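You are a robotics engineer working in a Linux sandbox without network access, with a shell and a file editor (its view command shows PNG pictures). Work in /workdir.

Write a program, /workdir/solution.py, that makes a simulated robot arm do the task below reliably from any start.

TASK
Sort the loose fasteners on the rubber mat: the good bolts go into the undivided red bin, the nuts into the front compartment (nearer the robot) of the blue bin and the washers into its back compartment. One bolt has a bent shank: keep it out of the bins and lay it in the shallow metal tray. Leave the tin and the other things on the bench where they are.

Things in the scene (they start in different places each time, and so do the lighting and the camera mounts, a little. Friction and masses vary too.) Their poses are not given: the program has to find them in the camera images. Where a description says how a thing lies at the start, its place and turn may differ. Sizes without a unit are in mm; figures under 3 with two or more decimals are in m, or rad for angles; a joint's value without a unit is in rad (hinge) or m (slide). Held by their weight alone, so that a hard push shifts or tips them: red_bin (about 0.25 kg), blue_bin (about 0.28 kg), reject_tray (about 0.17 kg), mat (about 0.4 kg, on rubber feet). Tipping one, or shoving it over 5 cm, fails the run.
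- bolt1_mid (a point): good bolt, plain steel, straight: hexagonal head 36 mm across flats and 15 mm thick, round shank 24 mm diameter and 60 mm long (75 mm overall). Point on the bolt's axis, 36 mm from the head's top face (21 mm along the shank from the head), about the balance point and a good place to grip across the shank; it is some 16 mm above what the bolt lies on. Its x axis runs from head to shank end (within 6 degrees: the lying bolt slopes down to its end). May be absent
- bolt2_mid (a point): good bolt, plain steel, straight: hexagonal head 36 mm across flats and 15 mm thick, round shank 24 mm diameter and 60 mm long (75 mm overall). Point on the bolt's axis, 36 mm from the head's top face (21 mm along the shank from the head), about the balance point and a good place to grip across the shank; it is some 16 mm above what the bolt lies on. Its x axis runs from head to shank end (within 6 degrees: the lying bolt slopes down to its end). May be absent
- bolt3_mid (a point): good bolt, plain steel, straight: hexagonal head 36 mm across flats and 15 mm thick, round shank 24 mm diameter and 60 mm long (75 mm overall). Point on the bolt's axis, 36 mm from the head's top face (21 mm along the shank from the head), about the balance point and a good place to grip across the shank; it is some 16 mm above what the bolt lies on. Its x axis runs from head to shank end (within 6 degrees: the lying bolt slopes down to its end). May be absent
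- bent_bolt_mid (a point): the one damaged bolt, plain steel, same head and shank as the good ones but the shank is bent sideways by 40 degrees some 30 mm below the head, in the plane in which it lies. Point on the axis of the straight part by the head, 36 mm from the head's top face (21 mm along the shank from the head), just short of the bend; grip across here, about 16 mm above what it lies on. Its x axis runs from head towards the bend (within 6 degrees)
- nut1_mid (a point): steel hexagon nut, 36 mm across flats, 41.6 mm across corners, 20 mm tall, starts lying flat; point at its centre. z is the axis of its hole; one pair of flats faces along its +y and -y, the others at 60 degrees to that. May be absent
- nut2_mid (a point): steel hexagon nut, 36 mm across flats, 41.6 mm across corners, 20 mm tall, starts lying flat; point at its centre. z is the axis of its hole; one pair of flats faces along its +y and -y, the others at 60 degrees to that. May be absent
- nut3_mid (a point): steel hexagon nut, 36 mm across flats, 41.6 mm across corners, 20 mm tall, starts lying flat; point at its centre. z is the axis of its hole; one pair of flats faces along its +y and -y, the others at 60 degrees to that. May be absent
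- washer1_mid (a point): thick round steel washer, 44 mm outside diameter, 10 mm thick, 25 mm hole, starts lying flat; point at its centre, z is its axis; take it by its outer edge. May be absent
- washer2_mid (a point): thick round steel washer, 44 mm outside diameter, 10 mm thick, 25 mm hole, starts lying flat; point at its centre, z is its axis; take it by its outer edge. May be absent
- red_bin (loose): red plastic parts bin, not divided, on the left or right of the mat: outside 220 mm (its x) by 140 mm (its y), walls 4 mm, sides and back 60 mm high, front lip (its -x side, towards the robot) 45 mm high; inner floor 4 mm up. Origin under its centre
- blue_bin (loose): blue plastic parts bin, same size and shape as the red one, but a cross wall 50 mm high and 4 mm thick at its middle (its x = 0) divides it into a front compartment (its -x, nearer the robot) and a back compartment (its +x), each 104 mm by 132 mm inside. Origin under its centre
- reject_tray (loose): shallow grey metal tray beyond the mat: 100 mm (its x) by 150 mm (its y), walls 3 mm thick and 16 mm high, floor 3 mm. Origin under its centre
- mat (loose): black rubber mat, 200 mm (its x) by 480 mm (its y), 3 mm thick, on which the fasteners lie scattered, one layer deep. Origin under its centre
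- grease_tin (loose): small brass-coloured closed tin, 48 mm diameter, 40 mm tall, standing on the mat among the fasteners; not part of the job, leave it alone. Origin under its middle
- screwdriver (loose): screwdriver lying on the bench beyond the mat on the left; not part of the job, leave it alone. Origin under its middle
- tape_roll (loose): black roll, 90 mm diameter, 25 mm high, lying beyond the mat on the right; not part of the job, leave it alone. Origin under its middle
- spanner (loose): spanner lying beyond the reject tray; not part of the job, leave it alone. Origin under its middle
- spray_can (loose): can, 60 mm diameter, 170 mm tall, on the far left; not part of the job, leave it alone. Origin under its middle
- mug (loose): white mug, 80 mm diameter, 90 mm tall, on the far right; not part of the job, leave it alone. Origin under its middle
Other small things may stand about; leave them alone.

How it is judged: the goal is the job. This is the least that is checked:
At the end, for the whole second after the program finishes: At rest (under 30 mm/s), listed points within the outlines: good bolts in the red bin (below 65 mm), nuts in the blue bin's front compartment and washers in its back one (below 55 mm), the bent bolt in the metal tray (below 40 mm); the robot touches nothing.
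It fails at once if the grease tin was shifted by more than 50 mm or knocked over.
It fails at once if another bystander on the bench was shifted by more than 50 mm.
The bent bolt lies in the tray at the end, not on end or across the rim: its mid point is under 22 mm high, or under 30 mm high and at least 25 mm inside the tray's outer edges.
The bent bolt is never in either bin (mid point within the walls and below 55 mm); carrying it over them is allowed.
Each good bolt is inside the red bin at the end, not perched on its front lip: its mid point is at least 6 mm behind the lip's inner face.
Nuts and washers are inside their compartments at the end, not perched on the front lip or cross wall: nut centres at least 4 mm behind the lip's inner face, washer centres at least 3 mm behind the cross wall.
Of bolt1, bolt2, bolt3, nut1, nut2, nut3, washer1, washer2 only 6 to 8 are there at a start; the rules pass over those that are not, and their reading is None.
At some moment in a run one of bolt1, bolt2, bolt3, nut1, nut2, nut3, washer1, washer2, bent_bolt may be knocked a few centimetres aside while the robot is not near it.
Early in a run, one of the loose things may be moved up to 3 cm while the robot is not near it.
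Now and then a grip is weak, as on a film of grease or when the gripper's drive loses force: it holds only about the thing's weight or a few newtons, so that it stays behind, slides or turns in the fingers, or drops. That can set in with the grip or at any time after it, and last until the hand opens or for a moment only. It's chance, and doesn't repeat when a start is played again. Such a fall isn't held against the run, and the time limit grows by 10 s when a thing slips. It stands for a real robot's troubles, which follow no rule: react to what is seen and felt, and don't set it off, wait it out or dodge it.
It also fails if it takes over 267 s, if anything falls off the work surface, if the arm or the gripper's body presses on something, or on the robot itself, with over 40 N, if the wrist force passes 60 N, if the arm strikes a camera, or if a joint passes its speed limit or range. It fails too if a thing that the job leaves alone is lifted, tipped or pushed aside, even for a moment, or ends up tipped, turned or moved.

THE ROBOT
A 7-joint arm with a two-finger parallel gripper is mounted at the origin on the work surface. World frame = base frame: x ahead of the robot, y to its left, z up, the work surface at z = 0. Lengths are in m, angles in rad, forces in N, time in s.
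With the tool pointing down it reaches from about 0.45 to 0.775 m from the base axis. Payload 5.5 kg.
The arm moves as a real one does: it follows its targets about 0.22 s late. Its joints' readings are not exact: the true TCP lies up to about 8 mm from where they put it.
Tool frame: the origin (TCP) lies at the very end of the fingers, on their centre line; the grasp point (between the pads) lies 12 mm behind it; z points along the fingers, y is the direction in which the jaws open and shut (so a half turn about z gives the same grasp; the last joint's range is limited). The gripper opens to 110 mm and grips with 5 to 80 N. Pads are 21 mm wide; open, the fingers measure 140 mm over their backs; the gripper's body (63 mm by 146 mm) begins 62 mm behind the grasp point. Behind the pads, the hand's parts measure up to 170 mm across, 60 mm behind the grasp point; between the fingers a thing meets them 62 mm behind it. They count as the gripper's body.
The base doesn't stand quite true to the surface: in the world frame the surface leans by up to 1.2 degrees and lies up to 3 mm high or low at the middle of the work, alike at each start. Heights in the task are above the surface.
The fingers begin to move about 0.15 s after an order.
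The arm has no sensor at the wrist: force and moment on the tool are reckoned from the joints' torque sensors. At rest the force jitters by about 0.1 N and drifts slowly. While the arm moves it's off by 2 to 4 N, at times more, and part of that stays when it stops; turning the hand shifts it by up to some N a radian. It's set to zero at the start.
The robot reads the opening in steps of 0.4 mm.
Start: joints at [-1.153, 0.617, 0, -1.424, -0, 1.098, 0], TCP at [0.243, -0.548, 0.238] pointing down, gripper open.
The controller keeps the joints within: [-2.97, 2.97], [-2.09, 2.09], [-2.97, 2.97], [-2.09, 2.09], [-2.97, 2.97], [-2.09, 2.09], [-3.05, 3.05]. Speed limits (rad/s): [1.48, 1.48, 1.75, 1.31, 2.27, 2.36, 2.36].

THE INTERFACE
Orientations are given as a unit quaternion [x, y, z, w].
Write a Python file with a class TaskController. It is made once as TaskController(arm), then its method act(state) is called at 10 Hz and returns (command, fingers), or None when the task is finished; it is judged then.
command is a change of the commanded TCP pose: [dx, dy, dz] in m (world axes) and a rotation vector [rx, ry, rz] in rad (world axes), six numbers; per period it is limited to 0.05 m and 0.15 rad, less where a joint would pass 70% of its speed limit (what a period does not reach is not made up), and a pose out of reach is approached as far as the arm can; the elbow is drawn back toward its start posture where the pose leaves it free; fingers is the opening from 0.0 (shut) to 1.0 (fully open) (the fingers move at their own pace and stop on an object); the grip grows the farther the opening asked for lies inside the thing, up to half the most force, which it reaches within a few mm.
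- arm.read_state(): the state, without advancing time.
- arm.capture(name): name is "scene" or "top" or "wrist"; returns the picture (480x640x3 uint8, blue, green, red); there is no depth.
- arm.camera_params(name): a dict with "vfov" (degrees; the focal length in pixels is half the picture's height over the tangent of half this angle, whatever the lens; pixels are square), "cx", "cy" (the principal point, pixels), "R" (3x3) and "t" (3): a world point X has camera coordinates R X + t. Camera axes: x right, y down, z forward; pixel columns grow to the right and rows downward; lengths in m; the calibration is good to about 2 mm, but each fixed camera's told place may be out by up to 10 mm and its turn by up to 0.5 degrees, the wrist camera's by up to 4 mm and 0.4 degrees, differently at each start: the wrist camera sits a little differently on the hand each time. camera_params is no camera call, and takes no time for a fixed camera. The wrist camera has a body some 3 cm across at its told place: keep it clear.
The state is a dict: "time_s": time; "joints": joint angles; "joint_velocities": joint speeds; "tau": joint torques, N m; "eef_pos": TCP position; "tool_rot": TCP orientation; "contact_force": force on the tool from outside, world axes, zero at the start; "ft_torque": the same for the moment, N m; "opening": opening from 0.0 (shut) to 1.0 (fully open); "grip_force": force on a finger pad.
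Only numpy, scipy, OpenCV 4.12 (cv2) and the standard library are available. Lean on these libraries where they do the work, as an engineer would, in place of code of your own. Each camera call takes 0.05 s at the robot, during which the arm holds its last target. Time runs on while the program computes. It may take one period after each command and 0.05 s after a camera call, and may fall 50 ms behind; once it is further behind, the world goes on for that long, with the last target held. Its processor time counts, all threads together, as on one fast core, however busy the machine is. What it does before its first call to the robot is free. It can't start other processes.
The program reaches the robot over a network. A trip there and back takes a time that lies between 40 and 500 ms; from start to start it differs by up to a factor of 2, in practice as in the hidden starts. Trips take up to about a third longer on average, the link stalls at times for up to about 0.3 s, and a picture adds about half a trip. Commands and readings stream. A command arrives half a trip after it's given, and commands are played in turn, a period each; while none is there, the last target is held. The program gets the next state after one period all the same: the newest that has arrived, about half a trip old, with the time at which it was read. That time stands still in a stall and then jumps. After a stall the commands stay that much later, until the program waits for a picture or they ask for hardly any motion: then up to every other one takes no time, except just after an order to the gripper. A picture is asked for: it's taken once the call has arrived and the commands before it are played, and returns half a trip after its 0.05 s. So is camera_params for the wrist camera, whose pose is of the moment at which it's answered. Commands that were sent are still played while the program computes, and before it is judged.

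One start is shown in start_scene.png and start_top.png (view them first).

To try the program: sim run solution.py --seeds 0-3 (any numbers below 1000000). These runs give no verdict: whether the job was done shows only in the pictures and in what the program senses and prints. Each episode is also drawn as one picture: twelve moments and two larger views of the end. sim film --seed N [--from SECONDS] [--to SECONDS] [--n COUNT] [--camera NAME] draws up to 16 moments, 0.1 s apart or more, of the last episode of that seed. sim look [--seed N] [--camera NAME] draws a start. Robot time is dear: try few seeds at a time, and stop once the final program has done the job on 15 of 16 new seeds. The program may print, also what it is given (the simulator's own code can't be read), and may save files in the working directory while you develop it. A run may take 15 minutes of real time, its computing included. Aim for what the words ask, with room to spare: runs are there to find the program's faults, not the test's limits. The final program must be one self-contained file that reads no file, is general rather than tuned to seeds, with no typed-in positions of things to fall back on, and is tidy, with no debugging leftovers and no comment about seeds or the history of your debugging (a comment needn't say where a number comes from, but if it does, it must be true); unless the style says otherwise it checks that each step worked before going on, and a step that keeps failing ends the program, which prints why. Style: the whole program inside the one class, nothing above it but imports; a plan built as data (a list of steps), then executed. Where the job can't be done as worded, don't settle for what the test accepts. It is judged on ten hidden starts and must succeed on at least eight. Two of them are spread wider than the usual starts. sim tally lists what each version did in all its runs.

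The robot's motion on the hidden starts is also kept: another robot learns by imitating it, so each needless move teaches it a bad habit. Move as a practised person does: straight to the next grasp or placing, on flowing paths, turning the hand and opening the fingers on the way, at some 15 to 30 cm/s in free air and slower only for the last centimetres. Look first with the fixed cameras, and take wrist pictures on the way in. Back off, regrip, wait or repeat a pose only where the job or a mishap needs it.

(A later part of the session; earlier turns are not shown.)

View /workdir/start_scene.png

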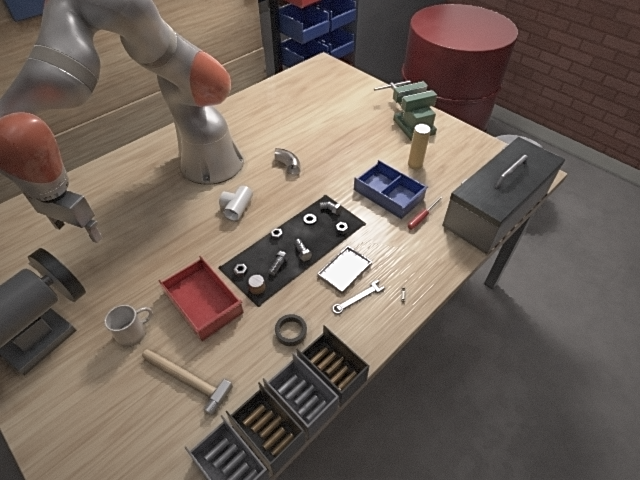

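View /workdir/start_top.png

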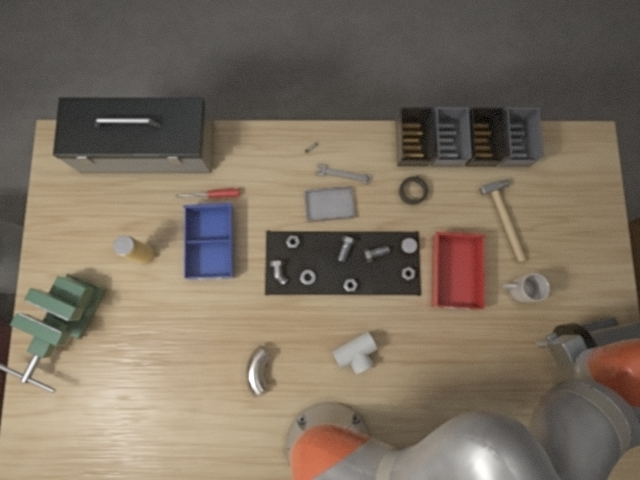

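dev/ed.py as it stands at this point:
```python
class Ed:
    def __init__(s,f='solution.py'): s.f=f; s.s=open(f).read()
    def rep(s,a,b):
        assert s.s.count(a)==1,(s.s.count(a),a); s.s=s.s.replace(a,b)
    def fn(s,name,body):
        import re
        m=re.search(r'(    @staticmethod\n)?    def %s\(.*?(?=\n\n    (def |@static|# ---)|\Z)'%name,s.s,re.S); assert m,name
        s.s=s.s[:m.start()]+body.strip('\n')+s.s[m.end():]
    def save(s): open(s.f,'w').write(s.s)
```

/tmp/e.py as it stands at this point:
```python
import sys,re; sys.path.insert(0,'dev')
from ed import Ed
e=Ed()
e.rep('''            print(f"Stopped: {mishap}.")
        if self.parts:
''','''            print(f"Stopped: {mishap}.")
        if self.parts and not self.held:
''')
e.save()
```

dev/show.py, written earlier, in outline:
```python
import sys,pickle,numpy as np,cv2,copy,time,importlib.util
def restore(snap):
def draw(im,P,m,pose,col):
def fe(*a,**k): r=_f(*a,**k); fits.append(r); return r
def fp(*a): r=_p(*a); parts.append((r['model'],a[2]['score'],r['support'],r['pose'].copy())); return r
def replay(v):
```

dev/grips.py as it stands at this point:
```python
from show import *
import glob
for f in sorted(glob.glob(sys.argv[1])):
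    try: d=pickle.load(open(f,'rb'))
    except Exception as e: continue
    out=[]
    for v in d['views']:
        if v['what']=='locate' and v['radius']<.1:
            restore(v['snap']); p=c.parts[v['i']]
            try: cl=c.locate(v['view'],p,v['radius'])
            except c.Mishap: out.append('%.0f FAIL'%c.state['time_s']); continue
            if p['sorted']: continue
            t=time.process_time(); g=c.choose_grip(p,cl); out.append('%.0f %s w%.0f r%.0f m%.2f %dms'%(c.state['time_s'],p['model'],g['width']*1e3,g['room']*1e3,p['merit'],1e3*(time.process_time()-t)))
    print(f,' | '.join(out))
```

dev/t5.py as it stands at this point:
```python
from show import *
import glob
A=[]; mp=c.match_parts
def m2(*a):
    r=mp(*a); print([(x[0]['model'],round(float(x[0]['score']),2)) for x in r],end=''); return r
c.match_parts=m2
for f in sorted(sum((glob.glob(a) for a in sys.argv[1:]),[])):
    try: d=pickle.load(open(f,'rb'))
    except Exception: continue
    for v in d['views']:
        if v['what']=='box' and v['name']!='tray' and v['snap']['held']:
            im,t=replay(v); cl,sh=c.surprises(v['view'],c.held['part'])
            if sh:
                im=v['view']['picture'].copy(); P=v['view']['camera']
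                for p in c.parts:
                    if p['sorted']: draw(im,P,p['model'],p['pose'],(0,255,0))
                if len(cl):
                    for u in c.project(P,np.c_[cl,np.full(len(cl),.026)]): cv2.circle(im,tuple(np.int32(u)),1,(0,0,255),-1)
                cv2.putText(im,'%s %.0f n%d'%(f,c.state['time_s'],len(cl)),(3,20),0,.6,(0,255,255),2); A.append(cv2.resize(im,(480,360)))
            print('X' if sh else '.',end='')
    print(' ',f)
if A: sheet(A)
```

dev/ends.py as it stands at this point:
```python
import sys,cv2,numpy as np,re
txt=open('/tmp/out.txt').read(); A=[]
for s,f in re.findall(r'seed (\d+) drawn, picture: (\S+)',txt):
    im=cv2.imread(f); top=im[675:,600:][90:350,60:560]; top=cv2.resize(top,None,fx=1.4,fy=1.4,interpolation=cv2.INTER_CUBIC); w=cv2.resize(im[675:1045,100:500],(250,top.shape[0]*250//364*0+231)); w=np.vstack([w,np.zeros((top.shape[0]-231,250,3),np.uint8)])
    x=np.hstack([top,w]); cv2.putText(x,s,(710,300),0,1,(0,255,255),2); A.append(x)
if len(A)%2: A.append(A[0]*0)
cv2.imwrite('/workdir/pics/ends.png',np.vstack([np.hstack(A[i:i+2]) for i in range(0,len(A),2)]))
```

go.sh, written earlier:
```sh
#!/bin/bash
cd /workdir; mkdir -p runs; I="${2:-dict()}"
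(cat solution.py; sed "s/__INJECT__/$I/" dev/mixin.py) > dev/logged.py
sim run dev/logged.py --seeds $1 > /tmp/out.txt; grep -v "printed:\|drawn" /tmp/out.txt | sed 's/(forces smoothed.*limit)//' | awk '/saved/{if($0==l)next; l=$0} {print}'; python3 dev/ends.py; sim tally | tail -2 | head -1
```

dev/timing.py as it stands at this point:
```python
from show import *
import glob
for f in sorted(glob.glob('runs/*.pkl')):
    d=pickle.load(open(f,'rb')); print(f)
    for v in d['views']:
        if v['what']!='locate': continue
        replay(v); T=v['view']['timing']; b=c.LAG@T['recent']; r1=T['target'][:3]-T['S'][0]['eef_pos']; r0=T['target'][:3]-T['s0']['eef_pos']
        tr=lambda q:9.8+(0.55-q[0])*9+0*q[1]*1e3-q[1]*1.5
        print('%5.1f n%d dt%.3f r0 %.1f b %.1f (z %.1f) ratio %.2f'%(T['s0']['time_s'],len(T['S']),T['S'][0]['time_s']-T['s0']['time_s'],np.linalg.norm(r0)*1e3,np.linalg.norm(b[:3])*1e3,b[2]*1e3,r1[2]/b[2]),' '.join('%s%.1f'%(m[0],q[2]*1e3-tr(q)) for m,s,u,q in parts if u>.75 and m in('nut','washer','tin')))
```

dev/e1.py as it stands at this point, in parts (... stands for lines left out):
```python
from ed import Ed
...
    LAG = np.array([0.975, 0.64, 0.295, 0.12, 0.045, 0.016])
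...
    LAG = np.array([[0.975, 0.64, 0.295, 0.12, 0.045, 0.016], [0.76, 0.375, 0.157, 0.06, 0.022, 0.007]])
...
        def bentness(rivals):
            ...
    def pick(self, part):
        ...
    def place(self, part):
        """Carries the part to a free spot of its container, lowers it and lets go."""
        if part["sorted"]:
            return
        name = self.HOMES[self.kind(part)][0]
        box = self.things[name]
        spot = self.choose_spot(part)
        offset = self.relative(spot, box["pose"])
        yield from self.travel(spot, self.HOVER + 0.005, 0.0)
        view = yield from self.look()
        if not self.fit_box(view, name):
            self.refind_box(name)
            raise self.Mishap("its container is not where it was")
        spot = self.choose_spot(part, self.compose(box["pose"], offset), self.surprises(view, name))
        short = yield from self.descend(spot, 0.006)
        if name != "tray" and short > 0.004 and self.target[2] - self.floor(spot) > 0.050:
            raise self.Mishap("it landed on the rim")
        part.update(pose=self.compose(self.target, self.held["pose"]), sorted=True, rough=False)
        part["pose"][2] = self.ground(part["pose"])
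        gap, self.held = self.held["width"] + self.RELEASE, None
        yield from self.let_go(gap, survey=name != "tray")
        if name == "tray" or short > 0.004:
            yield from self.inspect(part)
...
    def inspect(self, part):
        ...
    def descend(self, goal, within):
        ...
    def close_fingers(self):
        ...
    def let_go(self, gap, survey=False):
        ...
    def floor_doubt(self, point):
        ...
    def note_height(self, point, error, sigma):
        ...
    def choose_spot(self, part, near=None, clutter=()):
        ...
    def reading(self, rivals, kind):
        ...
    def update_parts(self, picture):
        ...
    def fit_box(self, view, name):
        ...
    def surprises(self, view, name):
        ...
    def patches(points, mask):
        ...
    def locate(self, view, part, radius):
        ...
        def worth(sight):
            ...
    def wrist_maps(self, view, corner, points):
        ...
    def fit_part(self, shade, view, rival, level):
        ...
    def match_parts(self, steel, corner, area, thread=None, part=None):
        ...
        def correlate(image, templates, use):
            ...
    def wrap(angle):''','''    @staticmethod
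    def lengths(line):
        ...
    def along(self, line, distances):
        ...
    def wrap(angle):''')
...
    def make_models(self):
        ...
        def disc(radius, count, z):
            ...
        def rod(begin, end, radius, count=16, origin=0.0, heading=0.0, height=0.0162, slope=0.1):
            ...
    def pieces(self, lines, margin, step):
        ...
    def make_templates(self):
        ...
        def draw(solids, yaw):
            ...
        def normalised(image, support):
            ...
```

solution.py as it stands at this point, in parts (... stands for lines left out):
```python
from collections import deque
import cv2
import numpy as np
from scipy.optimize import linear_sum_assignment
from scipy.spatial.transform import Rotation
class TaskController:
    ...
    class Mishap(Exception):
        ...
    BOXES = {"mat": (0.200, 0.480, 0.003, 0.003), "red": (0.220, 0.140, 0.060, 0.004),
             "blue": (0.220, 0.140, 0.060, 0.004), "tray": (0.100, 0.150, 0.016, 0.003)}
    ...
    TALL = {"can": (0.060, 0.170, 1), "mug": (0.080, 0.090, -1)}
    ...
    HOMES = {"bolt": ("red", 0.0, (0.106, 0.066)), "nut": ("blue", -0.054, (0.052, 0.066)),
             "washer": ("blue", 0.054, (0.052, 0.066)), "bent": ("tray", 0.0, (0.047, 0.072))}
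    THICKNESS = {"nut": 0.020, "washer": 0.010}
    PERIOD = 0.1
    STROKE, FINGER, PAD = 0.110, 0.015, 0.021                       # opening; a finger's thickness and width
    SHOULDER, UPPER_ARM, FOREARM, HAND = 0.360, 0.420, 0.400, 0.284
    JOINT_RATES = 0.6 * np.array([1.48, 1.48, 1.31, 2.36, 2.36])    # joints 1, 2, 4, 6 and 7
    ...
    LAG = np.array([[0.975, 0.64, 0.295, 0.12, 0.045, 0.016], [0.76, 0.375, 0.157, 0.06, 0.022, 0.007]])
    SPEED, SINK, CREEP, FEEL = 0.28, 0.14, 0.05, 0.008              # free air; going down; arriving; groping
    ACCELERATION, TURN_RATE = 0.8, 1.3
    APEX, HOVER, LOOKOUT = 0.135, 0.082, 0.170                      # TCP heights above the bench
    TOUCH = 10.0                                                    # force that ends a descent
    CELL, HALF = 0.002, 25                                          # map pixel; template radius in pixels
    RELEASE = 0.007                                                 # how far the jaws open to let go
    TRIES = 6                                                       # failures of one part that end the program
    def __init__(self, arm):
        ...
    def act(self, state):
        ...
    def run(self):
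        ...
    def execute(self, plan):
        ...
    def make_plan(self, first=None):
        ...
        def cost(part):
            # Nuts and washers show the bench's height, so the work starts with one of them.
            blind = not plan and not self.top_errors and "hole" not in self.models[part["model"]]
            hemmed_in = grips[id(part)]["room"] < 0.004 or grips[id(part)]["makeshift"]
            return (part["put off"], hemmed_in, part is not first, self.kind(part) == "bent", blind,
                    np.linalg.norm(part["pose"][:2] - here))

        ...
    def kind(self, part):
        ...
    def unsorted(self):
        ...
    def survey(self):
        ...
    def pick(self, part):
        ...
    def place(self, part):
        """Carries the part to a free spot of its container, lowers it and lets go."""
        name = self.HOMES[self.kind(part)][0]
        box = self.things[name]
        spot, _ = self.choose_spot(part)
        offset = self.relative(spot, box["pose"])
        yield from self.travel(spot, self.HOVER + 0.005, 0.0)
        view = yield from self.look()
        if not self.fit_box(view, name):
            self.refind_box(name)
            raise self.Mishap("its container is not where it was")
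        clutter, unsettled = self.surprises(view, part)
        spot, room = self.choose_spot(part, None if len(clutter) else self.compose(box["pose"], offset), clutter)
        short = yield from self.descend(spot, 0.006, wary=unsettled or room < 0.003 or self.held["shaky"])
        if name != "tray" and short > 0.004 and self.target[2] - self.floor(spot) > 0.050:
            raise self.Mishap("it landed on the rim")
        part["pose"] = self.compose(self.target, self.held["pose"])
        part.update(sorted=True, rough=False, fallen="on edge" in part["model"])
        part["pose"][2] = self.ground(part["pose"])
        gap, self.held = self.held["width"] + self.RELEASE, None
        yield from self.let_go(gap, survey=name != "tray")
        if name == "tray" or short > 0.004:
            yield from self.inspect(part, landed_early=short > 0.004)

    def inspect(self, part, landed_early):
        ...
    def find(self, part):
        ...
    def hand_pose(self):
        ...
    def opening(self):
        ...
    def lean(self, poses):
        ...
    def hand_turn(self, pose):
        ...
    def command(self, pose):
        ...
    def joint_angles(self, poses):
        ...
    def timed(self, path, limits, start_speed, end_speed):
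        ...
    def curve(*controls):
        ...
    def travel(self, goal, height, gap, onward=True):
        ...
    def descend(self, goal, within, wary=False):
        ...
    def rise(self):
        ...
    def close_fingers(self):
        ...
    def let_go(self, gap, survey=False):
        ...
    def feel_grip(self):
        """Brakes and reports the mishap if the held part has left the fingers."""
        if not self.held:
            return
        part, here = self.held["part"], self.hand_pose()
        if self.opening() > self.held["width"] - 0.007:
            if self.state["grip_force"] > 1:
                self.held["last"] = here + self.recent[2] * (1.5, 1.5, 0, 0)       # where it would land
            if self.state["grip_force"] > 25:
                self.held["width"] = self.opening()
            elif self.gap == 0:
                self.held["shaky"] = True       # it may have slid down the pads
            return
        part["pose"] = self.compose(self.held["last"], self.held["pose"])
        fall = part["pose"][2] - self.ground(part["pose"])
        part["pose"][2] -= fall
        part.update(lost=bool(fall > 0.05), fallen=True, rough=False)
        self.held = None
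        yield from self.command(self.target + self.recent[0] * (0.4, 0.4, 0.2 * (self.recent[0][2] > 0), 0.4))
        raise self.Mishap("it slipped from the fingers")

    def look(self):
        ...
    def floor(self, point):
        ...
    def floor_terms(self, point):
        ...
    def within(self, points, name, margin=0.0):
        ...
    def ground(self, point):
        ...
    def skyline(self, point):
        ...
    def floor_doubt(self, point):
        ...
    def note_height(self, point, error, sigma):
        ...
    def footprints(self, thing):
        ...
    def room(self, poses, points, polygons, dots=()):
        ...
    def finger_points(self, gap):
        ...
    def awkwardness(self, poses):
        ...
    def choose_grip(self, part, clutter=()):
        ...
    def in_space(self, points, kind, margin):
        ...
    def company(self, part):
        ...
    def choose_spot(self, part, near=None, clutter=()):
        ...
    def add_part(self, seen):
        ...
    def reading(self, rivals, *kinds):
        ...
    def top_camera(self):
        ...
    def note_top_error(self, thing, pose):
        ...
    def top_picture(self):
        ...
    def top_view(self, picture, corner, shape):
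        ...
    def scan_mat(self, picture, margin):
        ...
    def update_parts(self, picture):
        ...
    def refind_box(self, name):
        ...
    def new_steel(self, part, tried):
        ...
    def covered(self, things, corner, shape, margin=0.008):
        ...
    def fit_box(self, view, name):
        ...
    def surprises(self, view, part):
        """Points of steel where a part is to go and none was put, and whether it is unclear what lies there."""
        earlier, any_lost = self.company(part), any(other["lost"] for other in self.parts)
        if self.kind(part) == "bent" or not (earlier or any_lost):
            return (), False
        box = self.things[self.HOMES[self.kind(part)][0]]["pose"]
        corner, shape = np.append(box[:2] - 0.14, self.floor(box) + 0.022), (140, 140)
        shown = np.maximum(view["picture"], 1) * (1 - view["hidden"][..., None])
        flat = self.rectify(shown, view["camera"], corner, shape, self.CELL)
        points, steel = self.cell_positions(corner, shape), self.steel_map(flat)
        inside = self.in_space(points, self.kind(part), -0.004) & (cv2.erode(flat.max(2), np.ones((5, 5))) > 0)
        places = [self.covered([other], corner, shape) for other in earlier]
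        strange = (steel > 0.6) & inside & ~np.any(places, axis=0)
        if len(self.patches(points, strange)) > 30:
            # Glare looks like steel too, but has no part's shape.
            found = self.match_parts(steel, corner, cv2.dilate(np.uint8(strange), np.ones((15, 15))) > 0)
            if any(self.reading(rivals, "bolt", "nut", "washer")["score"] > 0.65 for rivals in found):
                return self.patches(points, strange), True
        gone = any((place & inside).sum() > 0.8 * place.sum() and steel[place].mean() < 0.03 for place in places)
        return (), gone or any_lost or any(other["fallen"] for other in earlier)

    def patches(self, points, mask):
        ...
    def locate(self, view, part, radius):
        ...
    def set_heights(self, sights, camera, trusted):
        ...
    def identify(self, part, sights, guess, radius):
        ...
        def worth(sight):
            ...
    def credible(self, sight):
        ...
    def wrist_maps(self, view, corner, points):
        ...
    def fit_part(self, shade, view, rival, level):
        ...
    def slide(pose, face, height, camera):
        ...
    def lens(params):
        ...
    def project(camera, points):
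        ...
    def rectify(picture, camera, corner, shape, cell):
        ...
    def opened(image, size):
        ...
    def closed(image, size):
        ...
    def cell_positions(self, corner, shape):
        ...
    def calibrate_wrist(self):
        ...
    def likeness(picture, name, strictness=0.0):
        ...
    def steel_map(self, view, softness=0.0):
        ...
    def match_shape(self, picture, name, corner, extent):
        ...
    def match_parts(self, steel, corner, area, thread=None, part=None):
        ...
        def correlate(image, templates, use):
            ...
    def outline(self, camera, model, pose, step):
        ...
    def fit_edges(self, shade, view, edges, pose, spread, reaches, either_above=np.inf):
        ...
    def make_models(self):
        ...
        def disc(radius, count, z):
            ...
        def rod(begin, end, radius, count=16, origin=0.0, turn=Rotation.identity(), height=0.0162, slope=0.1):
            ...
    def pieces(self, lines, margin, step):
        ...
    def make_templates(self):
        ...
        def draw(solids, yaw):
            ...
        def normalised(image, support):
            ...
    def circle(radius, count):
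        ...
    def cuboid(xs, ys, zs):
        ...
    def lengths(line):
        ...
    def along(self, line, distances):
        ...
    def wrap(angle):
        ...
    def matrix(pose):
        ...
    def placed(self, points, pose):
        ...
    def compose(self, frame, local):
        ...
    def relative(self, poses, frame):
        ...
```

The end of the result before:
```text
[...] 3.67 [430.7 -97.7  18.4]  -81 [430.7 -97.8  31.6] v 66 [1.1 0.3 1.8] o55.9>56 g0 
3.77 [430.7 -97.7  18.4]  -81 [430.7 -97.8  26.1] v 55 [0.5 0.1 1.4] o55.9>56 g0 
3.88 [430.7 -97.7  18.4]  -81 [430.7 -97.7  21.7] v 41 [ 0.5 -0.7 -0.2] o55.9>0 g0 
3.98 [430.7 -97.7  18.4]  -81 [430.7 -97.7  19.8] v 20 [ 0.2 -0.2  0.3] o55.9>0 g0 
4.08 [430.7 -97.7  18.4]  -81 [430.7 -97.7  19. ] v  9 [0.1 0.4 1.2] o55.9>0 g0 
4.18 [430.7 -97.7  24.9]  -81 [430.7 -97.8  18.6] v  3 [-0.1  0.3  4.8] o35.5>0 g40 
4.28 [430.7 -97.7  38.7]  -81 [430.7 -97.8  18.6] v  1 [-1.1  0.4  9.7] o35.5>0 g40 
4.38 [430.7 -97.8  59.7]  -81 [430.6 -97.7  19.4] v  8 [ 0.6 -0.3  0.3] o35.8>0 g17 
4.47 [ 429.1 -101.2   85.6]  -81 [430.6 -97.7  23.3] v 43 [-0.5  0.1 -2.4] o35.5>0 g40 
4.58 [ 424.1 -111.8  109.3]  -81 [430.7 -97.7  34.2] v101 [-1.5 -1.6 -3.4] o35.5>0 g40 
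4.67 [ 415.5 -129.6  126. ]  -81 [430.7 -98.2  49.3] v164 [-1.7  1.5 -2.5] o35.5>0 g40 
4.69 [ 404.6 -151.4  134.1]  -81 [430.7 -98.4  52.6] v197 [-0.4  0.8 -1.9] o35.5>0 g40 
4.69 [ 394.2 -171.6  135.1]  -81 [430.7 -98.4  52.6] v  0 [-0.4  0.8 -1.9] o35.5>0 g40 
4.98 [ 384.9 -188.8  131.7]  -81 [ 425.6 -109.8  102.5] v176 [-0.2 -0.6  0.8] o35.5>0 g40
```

```bash
cd /workdir && export OPENBLAS_NUM_THREADS=1; cat > /tmp/e.py <<'E'
import sys,re; sys.path.insert(0,'dev')
from ed import Ed
e=Ed()
e.rep('''                self.held["width"] = self.opening()
            elif self.gap == 0:
                self.held["shaky"] = True       # it may have slid down the pads
''','''                self.held["shaky"] |= self.opening() < self.held["width"] - 0.001   # it has shifted in the fingers
                self.held["width"] = self.opening()
''')
e.save()
E
python3 /tmp/e.py; cat > dev/why.py <<'E'
from show import *
import glob
for f in sorted(sum((glob.glob(a) for a in sys.argv[1:]),[])):
    try: d=pickle.load(open(f,'rb'))
    except Exception: continue
    o=[]
    for v in d['views']:
        if v['what']=='box' and v['snap']['held']:
            restore(v['snap']); p=c.held['part']; c.fit_box(v['view'],v['name']); cl,sh=c.surprises(v['view'],p)
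            s,r=c.choose_spot(p,None if len(cl) else c.target,cl)
            o.append('%.0f %s%d r%.0f%s%s%s'%(c.state['time_s'],c.kind(p)[0],len(c.company(p)),r*1e3,' UNS'*bool(sh),' CL'*bool(len(cl)),' SH'*bool(c.held.get('shaky'))))
    print(f[-9:-4],' | '.join(o))
E
python3 dev/why.py 'runs/*.pkl' 'old/*.pkl'; python3 dev/grips.py 'runs/*.pkl'; python3 dev/t5.py 'runs/*.pkl'
```

View /workdir/pics/a.png

```text
10274 8 n0 r100 | 17 w0 r100 | 24 b0 r100 | 31 b1 r27 | 39 n1 r0 UNS CL | 46 w1 r11 UNS | 53 b0 r100
10590 7 n0 r100 | 13 n1 r9 | 19 n2 r12 | 26 w0 r100 | 33 b0 r100 | 43 b1 r23 | 50 w1 r10 | 56 b0 r100
25531 6 n0 r100 | 14 b0 r100 | 22 n1 r9 | 31 b1 r-25 | 38 n2 r12 | 45 b2 r57 | 52 b0 r100
32752 7 w0 r100 | 17 b0 r100 | 28 n0 r100 | 38 n1 r10 | 49 n2 r3 | 59 b1 r9 | 68 b2 r20 | 77 b0 r100
34348 6 w0 r100 | 17 b0 r100 | 26 w1 r15 | 36 n0 r100 | 45 n1 r20 | 56 b1 r69 | 69 b0 r100
36486 6 n0 r100 | 16 b0 r100 | 24 b1 r11 | 34 w0 r100 | 48 w1 r15 | 59 b2 r10 | 69 n1 r20 | 79 b0 r100
38266 6 w0 r100 | 13 w1 r21 | 20 b0 r100 | 27 b1 r23 | 34 n0 r100 | 42 n1 r21 | 49 b0 r100
38434 8 n0 r100 | 14 n1 r10 | 22 b0 r100 | 29 n2 r10 | 36 b1 r10 | 44 w0 r100 | 51 w1 r15 | 58 b2 r25 | 66 b0 r100
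38627 7 n0 r100 | 13 n1 r20 | 20 w0 r100 | 26 w1 r9 | 36 b0 r100 | 42 b1 r11 | 50 b2 r11 | 56 b0 r100
39965 8 w0 r100 | 13 n0 r100 | 20 w1 r9 | 27 b0 r100 | 34 b1 r9 | 42 b2 r16 | 49 b0 r100
42196 7 w0 r100 | 14 b0 r100 | 21 b1 r59 | 28 n0 r100 | 36 w1 r12 | 44 n1 r20 | 51 b0 r100
43063 8 n0 r100 | 15 n1 r9 | 22 b0 r100 | 30 w0 r100 | 38 w1 r9 | 46 b1 r22 | 53 b0 r100
43530 6 n0 r100 | 14 b0 r100 | 21 n1 r31 | 29 w0 r100 | 37 w1 r20 | 47 b1 r39 | 56 b0 r100
47076 7 w0 r100 | 15 b0 r100 | 22 n0 r100 | 30 n1 r10 | 39 w1 r16 | 48 n2 r9 | 56 b0 r100
54362 7 n0 r100 | 15 n1 r9 | 23 w0 r100 | 31 w1 r13 | 38 b0 r100 | 44 b1 r13 | 51 b2 r14 UNS CL | 62 n2 r9 | 68 b0 r100
35749 8 w0 r100 SH | 17 n0 r100 SH | 24 b0 r100 | 30 b1 r9 | 43 b2 r10 | 50 n1 r52 UNS SH | 56 n2 r7 UNS | 66 b0 r100
37779 7 n0 r100 | 19 n1 r11 UNS | 29 b0 r100 UNS | 45 b1 r7 UNS | 61 n2 r10 UNS | 72 w0 r100 UNS | 83 b0 r100 | 94 b2 r23
38004 6 n0 r100 SH | 15 w0 r100 | 23 n1 r11 | 30 w1 r37 UNS | 46 b0 r100 | 60 b1 r9 | 67 b2 r10 | 78 b0 r100 | 85 n2 r-12
runs/r_35749.pkl 3 washer w44 r44 m1.36 5ms | 14 nut w36 r26 m1.34 7ms | 20 bolt w24 r35 m1.15 12ms | 27 bolt w24 r30 m1.18 12ms | 34 bolt w24 r24 m1.06 12ms | 39 bolt w24 r47 m1.10 12ms | 47 nut w36 r13 m1.28 5ms | 53 nut w36 r57 m1.35 5ms | 62 bent 0 w24 r51 m0.99 8ms
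runs/r_37779.pkl 4 nut w36 r31 m1.39 5ms | 10 bolt w24 r28 m1.24 12ms | 14 nut w36 r27 m1.35 5ms | 25 bolt w24 r26 m1.12 13ms | 36 nut w36 r16 m1.31 5ms | 39 FAIL | 41 bolt w24 r42 m1.26 12ms | 52 nut w36 r15 m1.34 5ms | 57 nut w36 r58 m1.37 5ms | 68 washer w44 r15 m1.38 5ms | 80 bent 0 w24 r57 m1.20 7ms | 88 bolt w24 r100 m1.11 12ms | 91 bolt w24 r100 m1.04 12ms
runs/r_38004.pkl 3 nut w36 r24 m1.38 5ms | 12 washer w44 r55 m1.42 5ms | 19 nut w36 r34 m1.39 5ms | 26 washer w44 r20 m1.38 5ms | 38 bolt w24 r34 m1.10 12ms | 42 bolt w24 r12 m1.16 12ms | 49 nut w36 r22 m1.30 5ms | 56 nut on edge w20 r-6 m1.13 2ms | 57 bolt w24 r38 m1.20 13ms | 63 bolt w24 r89 m1.21 12ms | 71 bent 0 w24 r-0 m1.10 7ms | 81 nut on edge w20 r6 m1.30 2ms
.....XX  runs/r_35749.pkl
.XXXXX.  runs/r_37779.pkl
...X....  runs/r_38004.pkl
```

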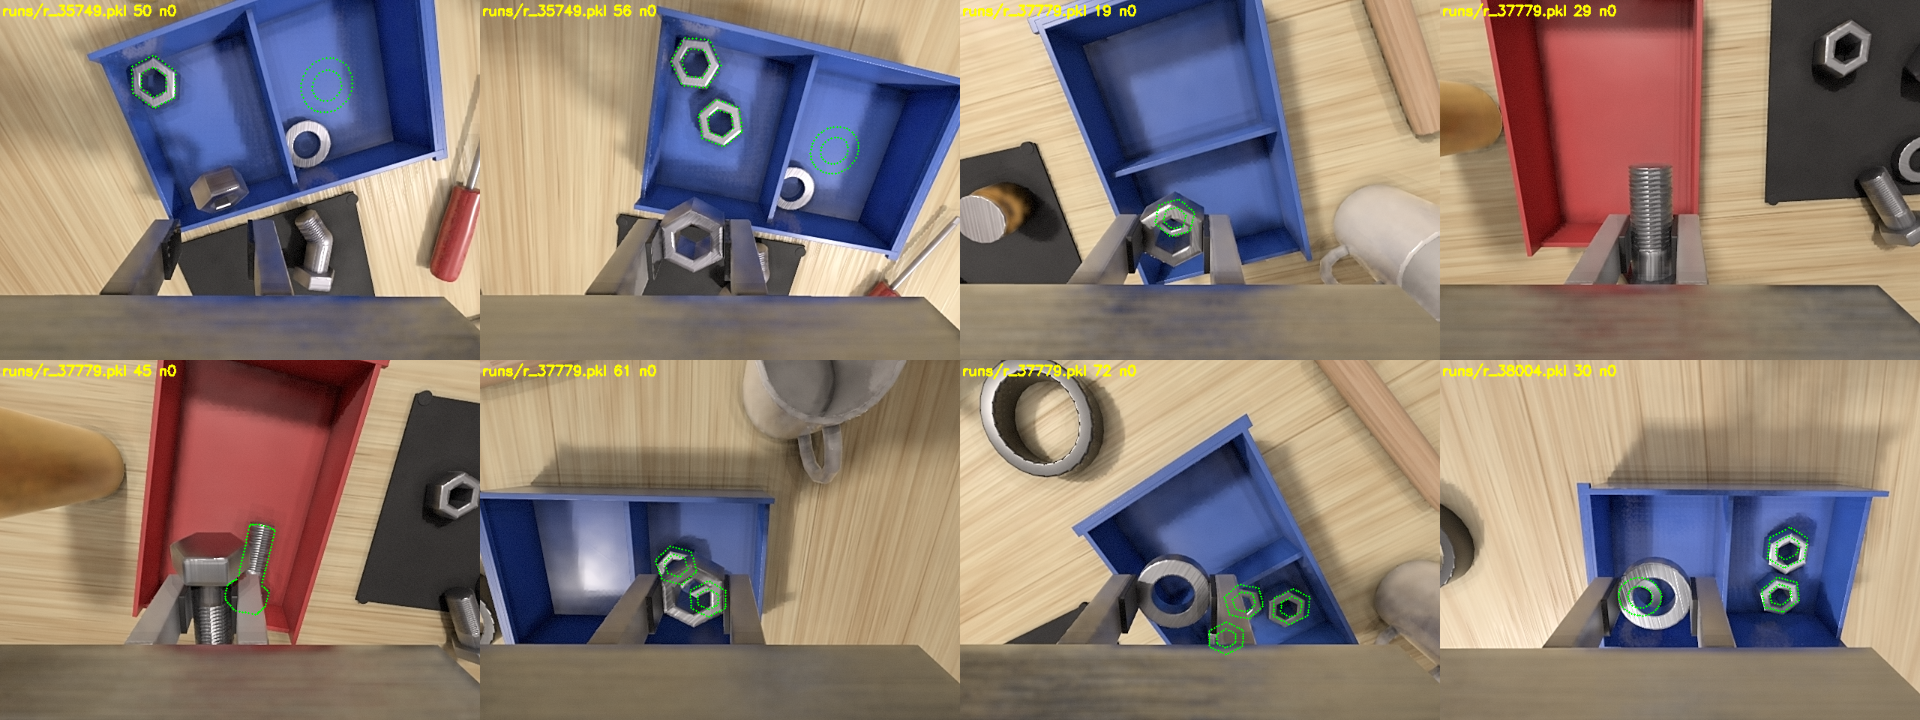

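```bash
cd /workdir && export OPENBLAS_NUM_THREADS=1; cat > /tmp/e.py <<'E'
import sys,re; sys.path.insert(0,'dev')
from ed import Ed
e=Ed()
e.rep('''            hemmed_in = grips[id(part)]["room"] < 0.004 or grips[id(part)]["makeshift"]
''','''            grip = grips[id(part)]
            hemmed_in = not part["lost"] and (grip["room"] < 0.004 or grip["makeshift"])
''')
e.rep('''        part["pose"] = self.compose(self.target, self.held["pose"])
        part.update(sorted=True, rough=False, fallen="on edge" in part["model"])
''','''        part.update(pose=self.compose(self.target, self.held["pose"]), sorted=True, rough=False)
''')
e.rep('''        return (), gone or any_lost or any(other["fallen"] for other in earlier)
''','''        jutting = any(not other["sorted"] or self.models[other["model"]].get("tumbled")
                      or other["pose"][2] > self.ground(other["pose"]) + 0.006 for other in earlier)
        return (), gone or any_lost or jutting
''')
e.save()
E
python3 /tmp/e.py; python3 dev/why.py 'runs/*.pkl'; cat > dev/final.sh <<'E'
cd /workdir; sim run solution.py --seeds $1 > /tmp/out.txt; grep -v "printed:\|drawn" /tmp/out.txt | sed 's/(forces smoothed.*limit)//'; python3 dev/ends.py; sim tally | tail -2
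E
bash dev/final.sh 100-103
```

View /workdir/pics/ends.png

```text
35749 8 w0 r100 SH | 17 n0 r100 SH | 24 b0 r100 | 30 b1 r9 | 43 b2 r10 | 50 n1 r52 SH | 56 n2 r7 | 66 b0 r100
37779 7 n0 r100 | 19 n1 r11 UNS | 29 b0 r100 UNS | 45 b1 r7 UNS | 61 n2 r10 UNS | 72 w0 r100 UNS | 83 b0 r100 | 94 b2 r23
38004 6 n0 r100 SH | 15 w0 r100 | 23 n1 r11 | 30 w1 r37 | 46 b0 r100 | 60 b1 r9 | 67 b2 r10 | 78 b0 r100 | 85 n2 r-12
seed 100: ran (67.23 s, 0.69 s of it while the program computed)
  peaks : {'wrist_N': 5.87, 'joint_speed': 0.58}
    Done: 9 parts sorted.
seed 101: ran (53.3 s, 0.57 s of it while the program computed)
  peaks : {'wrist_N': 9.31, 'joint_speed': 0.56}
    38.2 s, place washer: it slipped from the fingers.
    Done: 7 parts sorted.
seed 102: stopped at 15.49 s: the force at the wrist passed 60 N (15.49 s, 0.39 s of it while the program computed)
  peaks : {'wrist_N': 63.17, 'joint_speed': 0.48}
    14.0 s, place bolt: its container is not where it was.
seed 103: ran (61.14 s, 0.62 s of it while the program computed)
  peaks : {'wrist_N': 27.24, 'joint_speed': 0.59}
    Done: 7 parts sorted.
4 run
version 14, dev/logged.py: 3 runs, on seeds 21-23; peak wrist force 13 N, highest fall 97 mm, largest shift of a thing to be left alone 0 mm
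version 15, solution.py as it stands: 4 runs, on seeds 100-103; peak wrist force 63 N, highest fall 3 mm, largest shift of a thing to be left alone 0 mm
```

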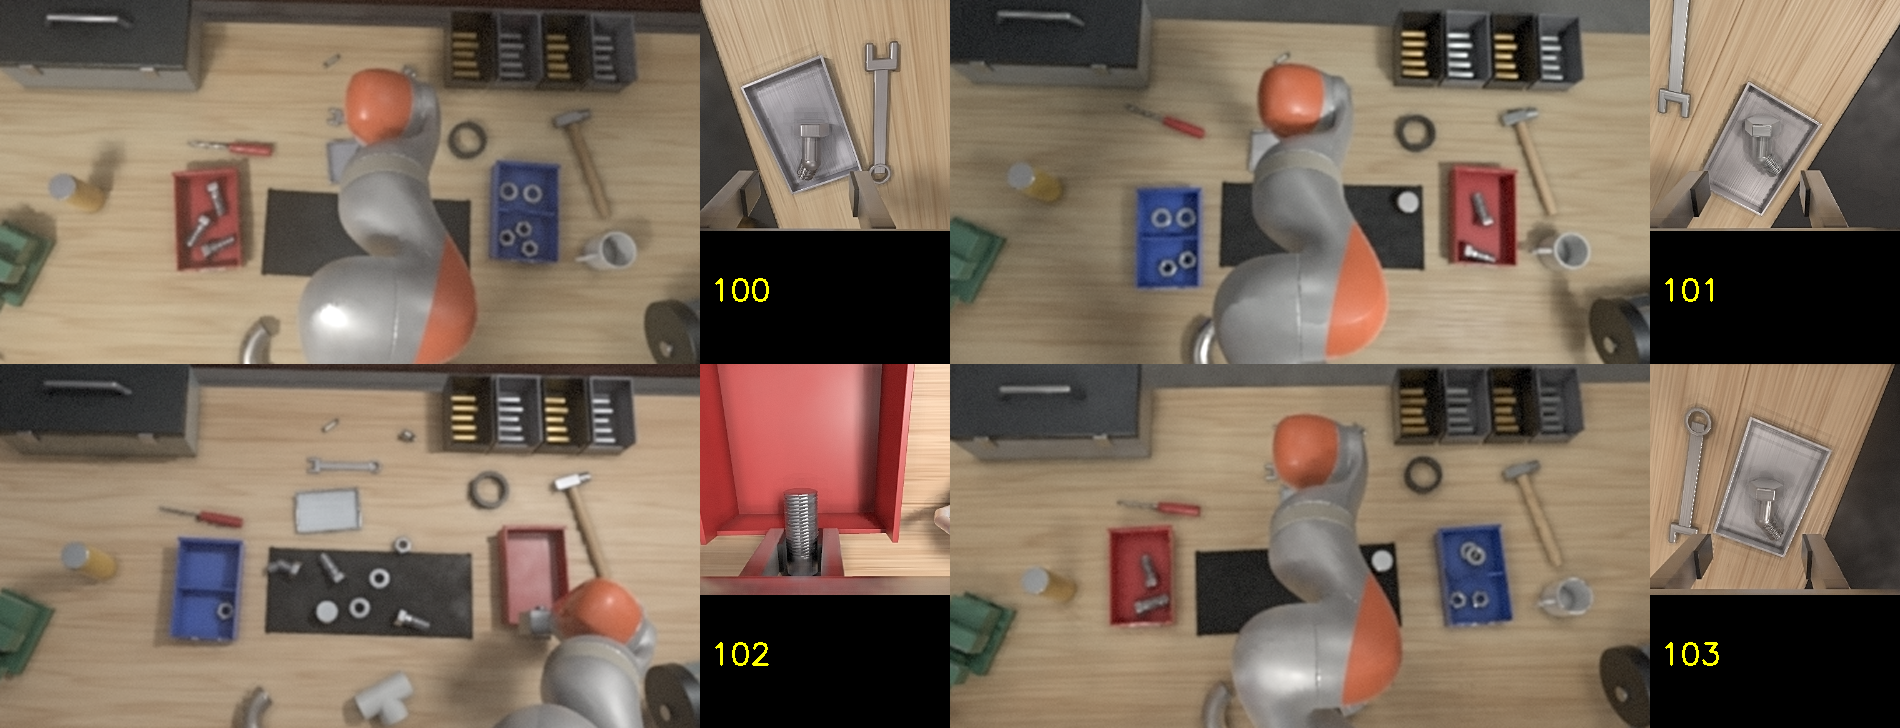

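```bash
cd /workdir && export OPENBLAS_NUM_THREADS=1; mv runs/*.pkl inj/; dev/go.sh 102; f=$(ls runs/*.pkl); python3 dev/show.py $f; python3 - <<E
import sys; sys.path.insert(0,'dev')
from show import *
d=pickle.load(open('$f','rb')); restore(d['views'][0]['snap']); im=d['first'].copy()
for n in c.BOXES: print(n,c.things[n]['pose']); draw(im,c.top,n,c.things[n]['pose'],(0,255,0))
L=[cv2.cvtColor(np.uint8(255*c.likeness(d['first'],n)),cv2.COLOR_GRAY2BGR) for n in('red','blue')]
a=cv2.imread('pics/a.png'); t=np.hstack([im]+L); t=cv2.resize(t,(2000,500)); cv2.imwrite('pics/a.png',np.vstack([t,a]))
print(d['first'][240:290:10,455:490:8].reshape(-1,3))
E
```

View /workdir/pics/a.png

```text
seed 102: ran (60.37 s, 0.83 s of it while the program computed)
  peaks : {'wrist_N': 6.45, 'joint_speed': 0.56}
    saved /workdir/runs/r_24805.pkl
    Done: 8 parts sorted.
1 run
version 15, solution.py as it stands: 4 runs, on seeds 100-103; peak wrist force 63 N, highest fall 3 mm, largest shift of a thing to be left alone 0 mm
mat [ 0.51 -0.04  0.    0.  ]
red [ 0.505 -0.44   0.    -0.698]
blue [ 0.51   0.33   0.    -0.035]
tray [0.705 0.06  0.    0.07 ]
[[134 136 182]
 [138 139 181]
 [145 147 186]
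 [113 115 147]
 [ 36  42  83]
 [129 130 178]
 [143 145 187]
 [135 136 181]
 [118 121 160]
 [ 37  42  86]
 [131 132 179]
 [128 129 178]
 [132 134 179]
 [119 122 162]
 [ 40  44  85]
 [124 126 175]
 [129 131 178]
 [132 134 179]
 [123 125 168]
 [ 40  44  83]
 [112 113 167]
 [118 120 174]
 [116 118 170]
 [114 116 166]
 [ 35  40  77]]
```

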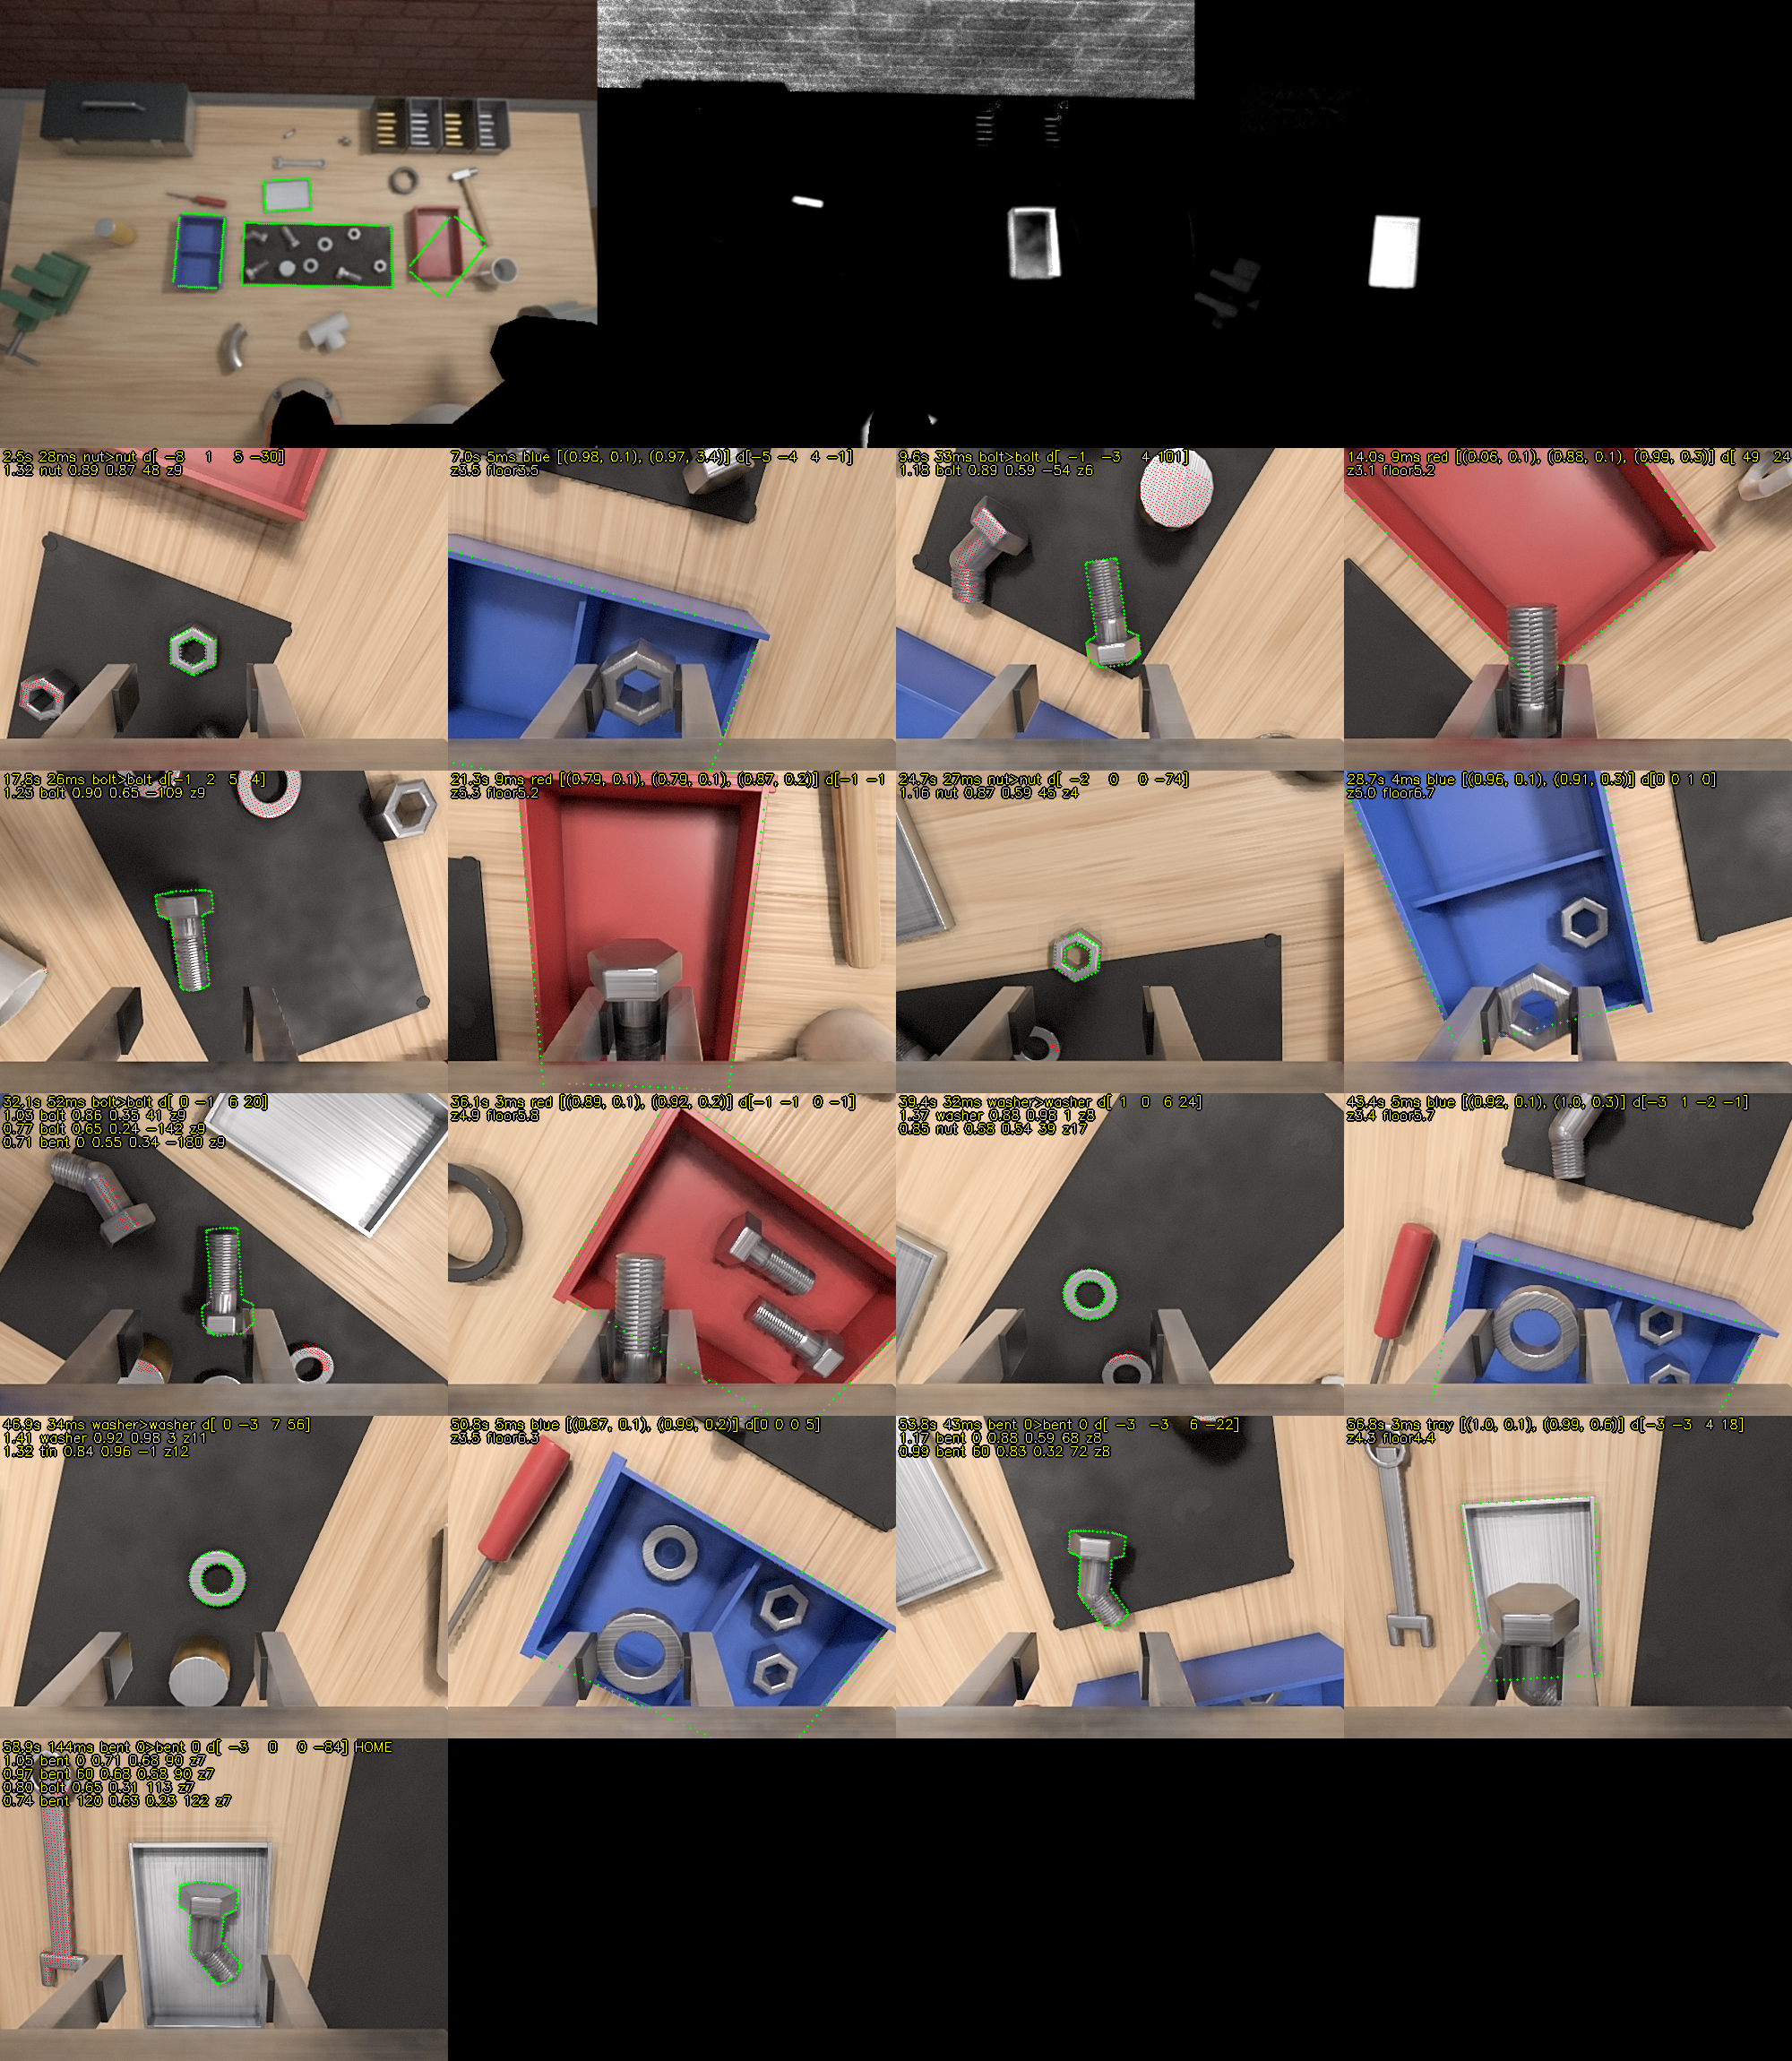

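```bash
cd /workdir && export OPENBLAS_NUM_THREADS=1; sim look --seed 102 --camera top; ls -t pics | head -2; python3 -c "
import cv2,glob,os
f=max(glob.glob('pics/*'),key=os.path.getmtime); print(f,cv2.imread(f).shape,cv2.imread('looks/top_1.png').shape)"; time (for s in 102 $(seq 31 99); do f=$(sim look --seed $s --camera top | grep -o '/workdir/\S*png'); mv $f looks/top_$s.png; done)
```

```text
picture: /workdir/pics/look_63.png
look_63.png
a.png
pics/look_63.png (480, 640, 3) (480, 640, 3)

real	2m53.590s
user	0m1.935s
sys	0m0.602s
```

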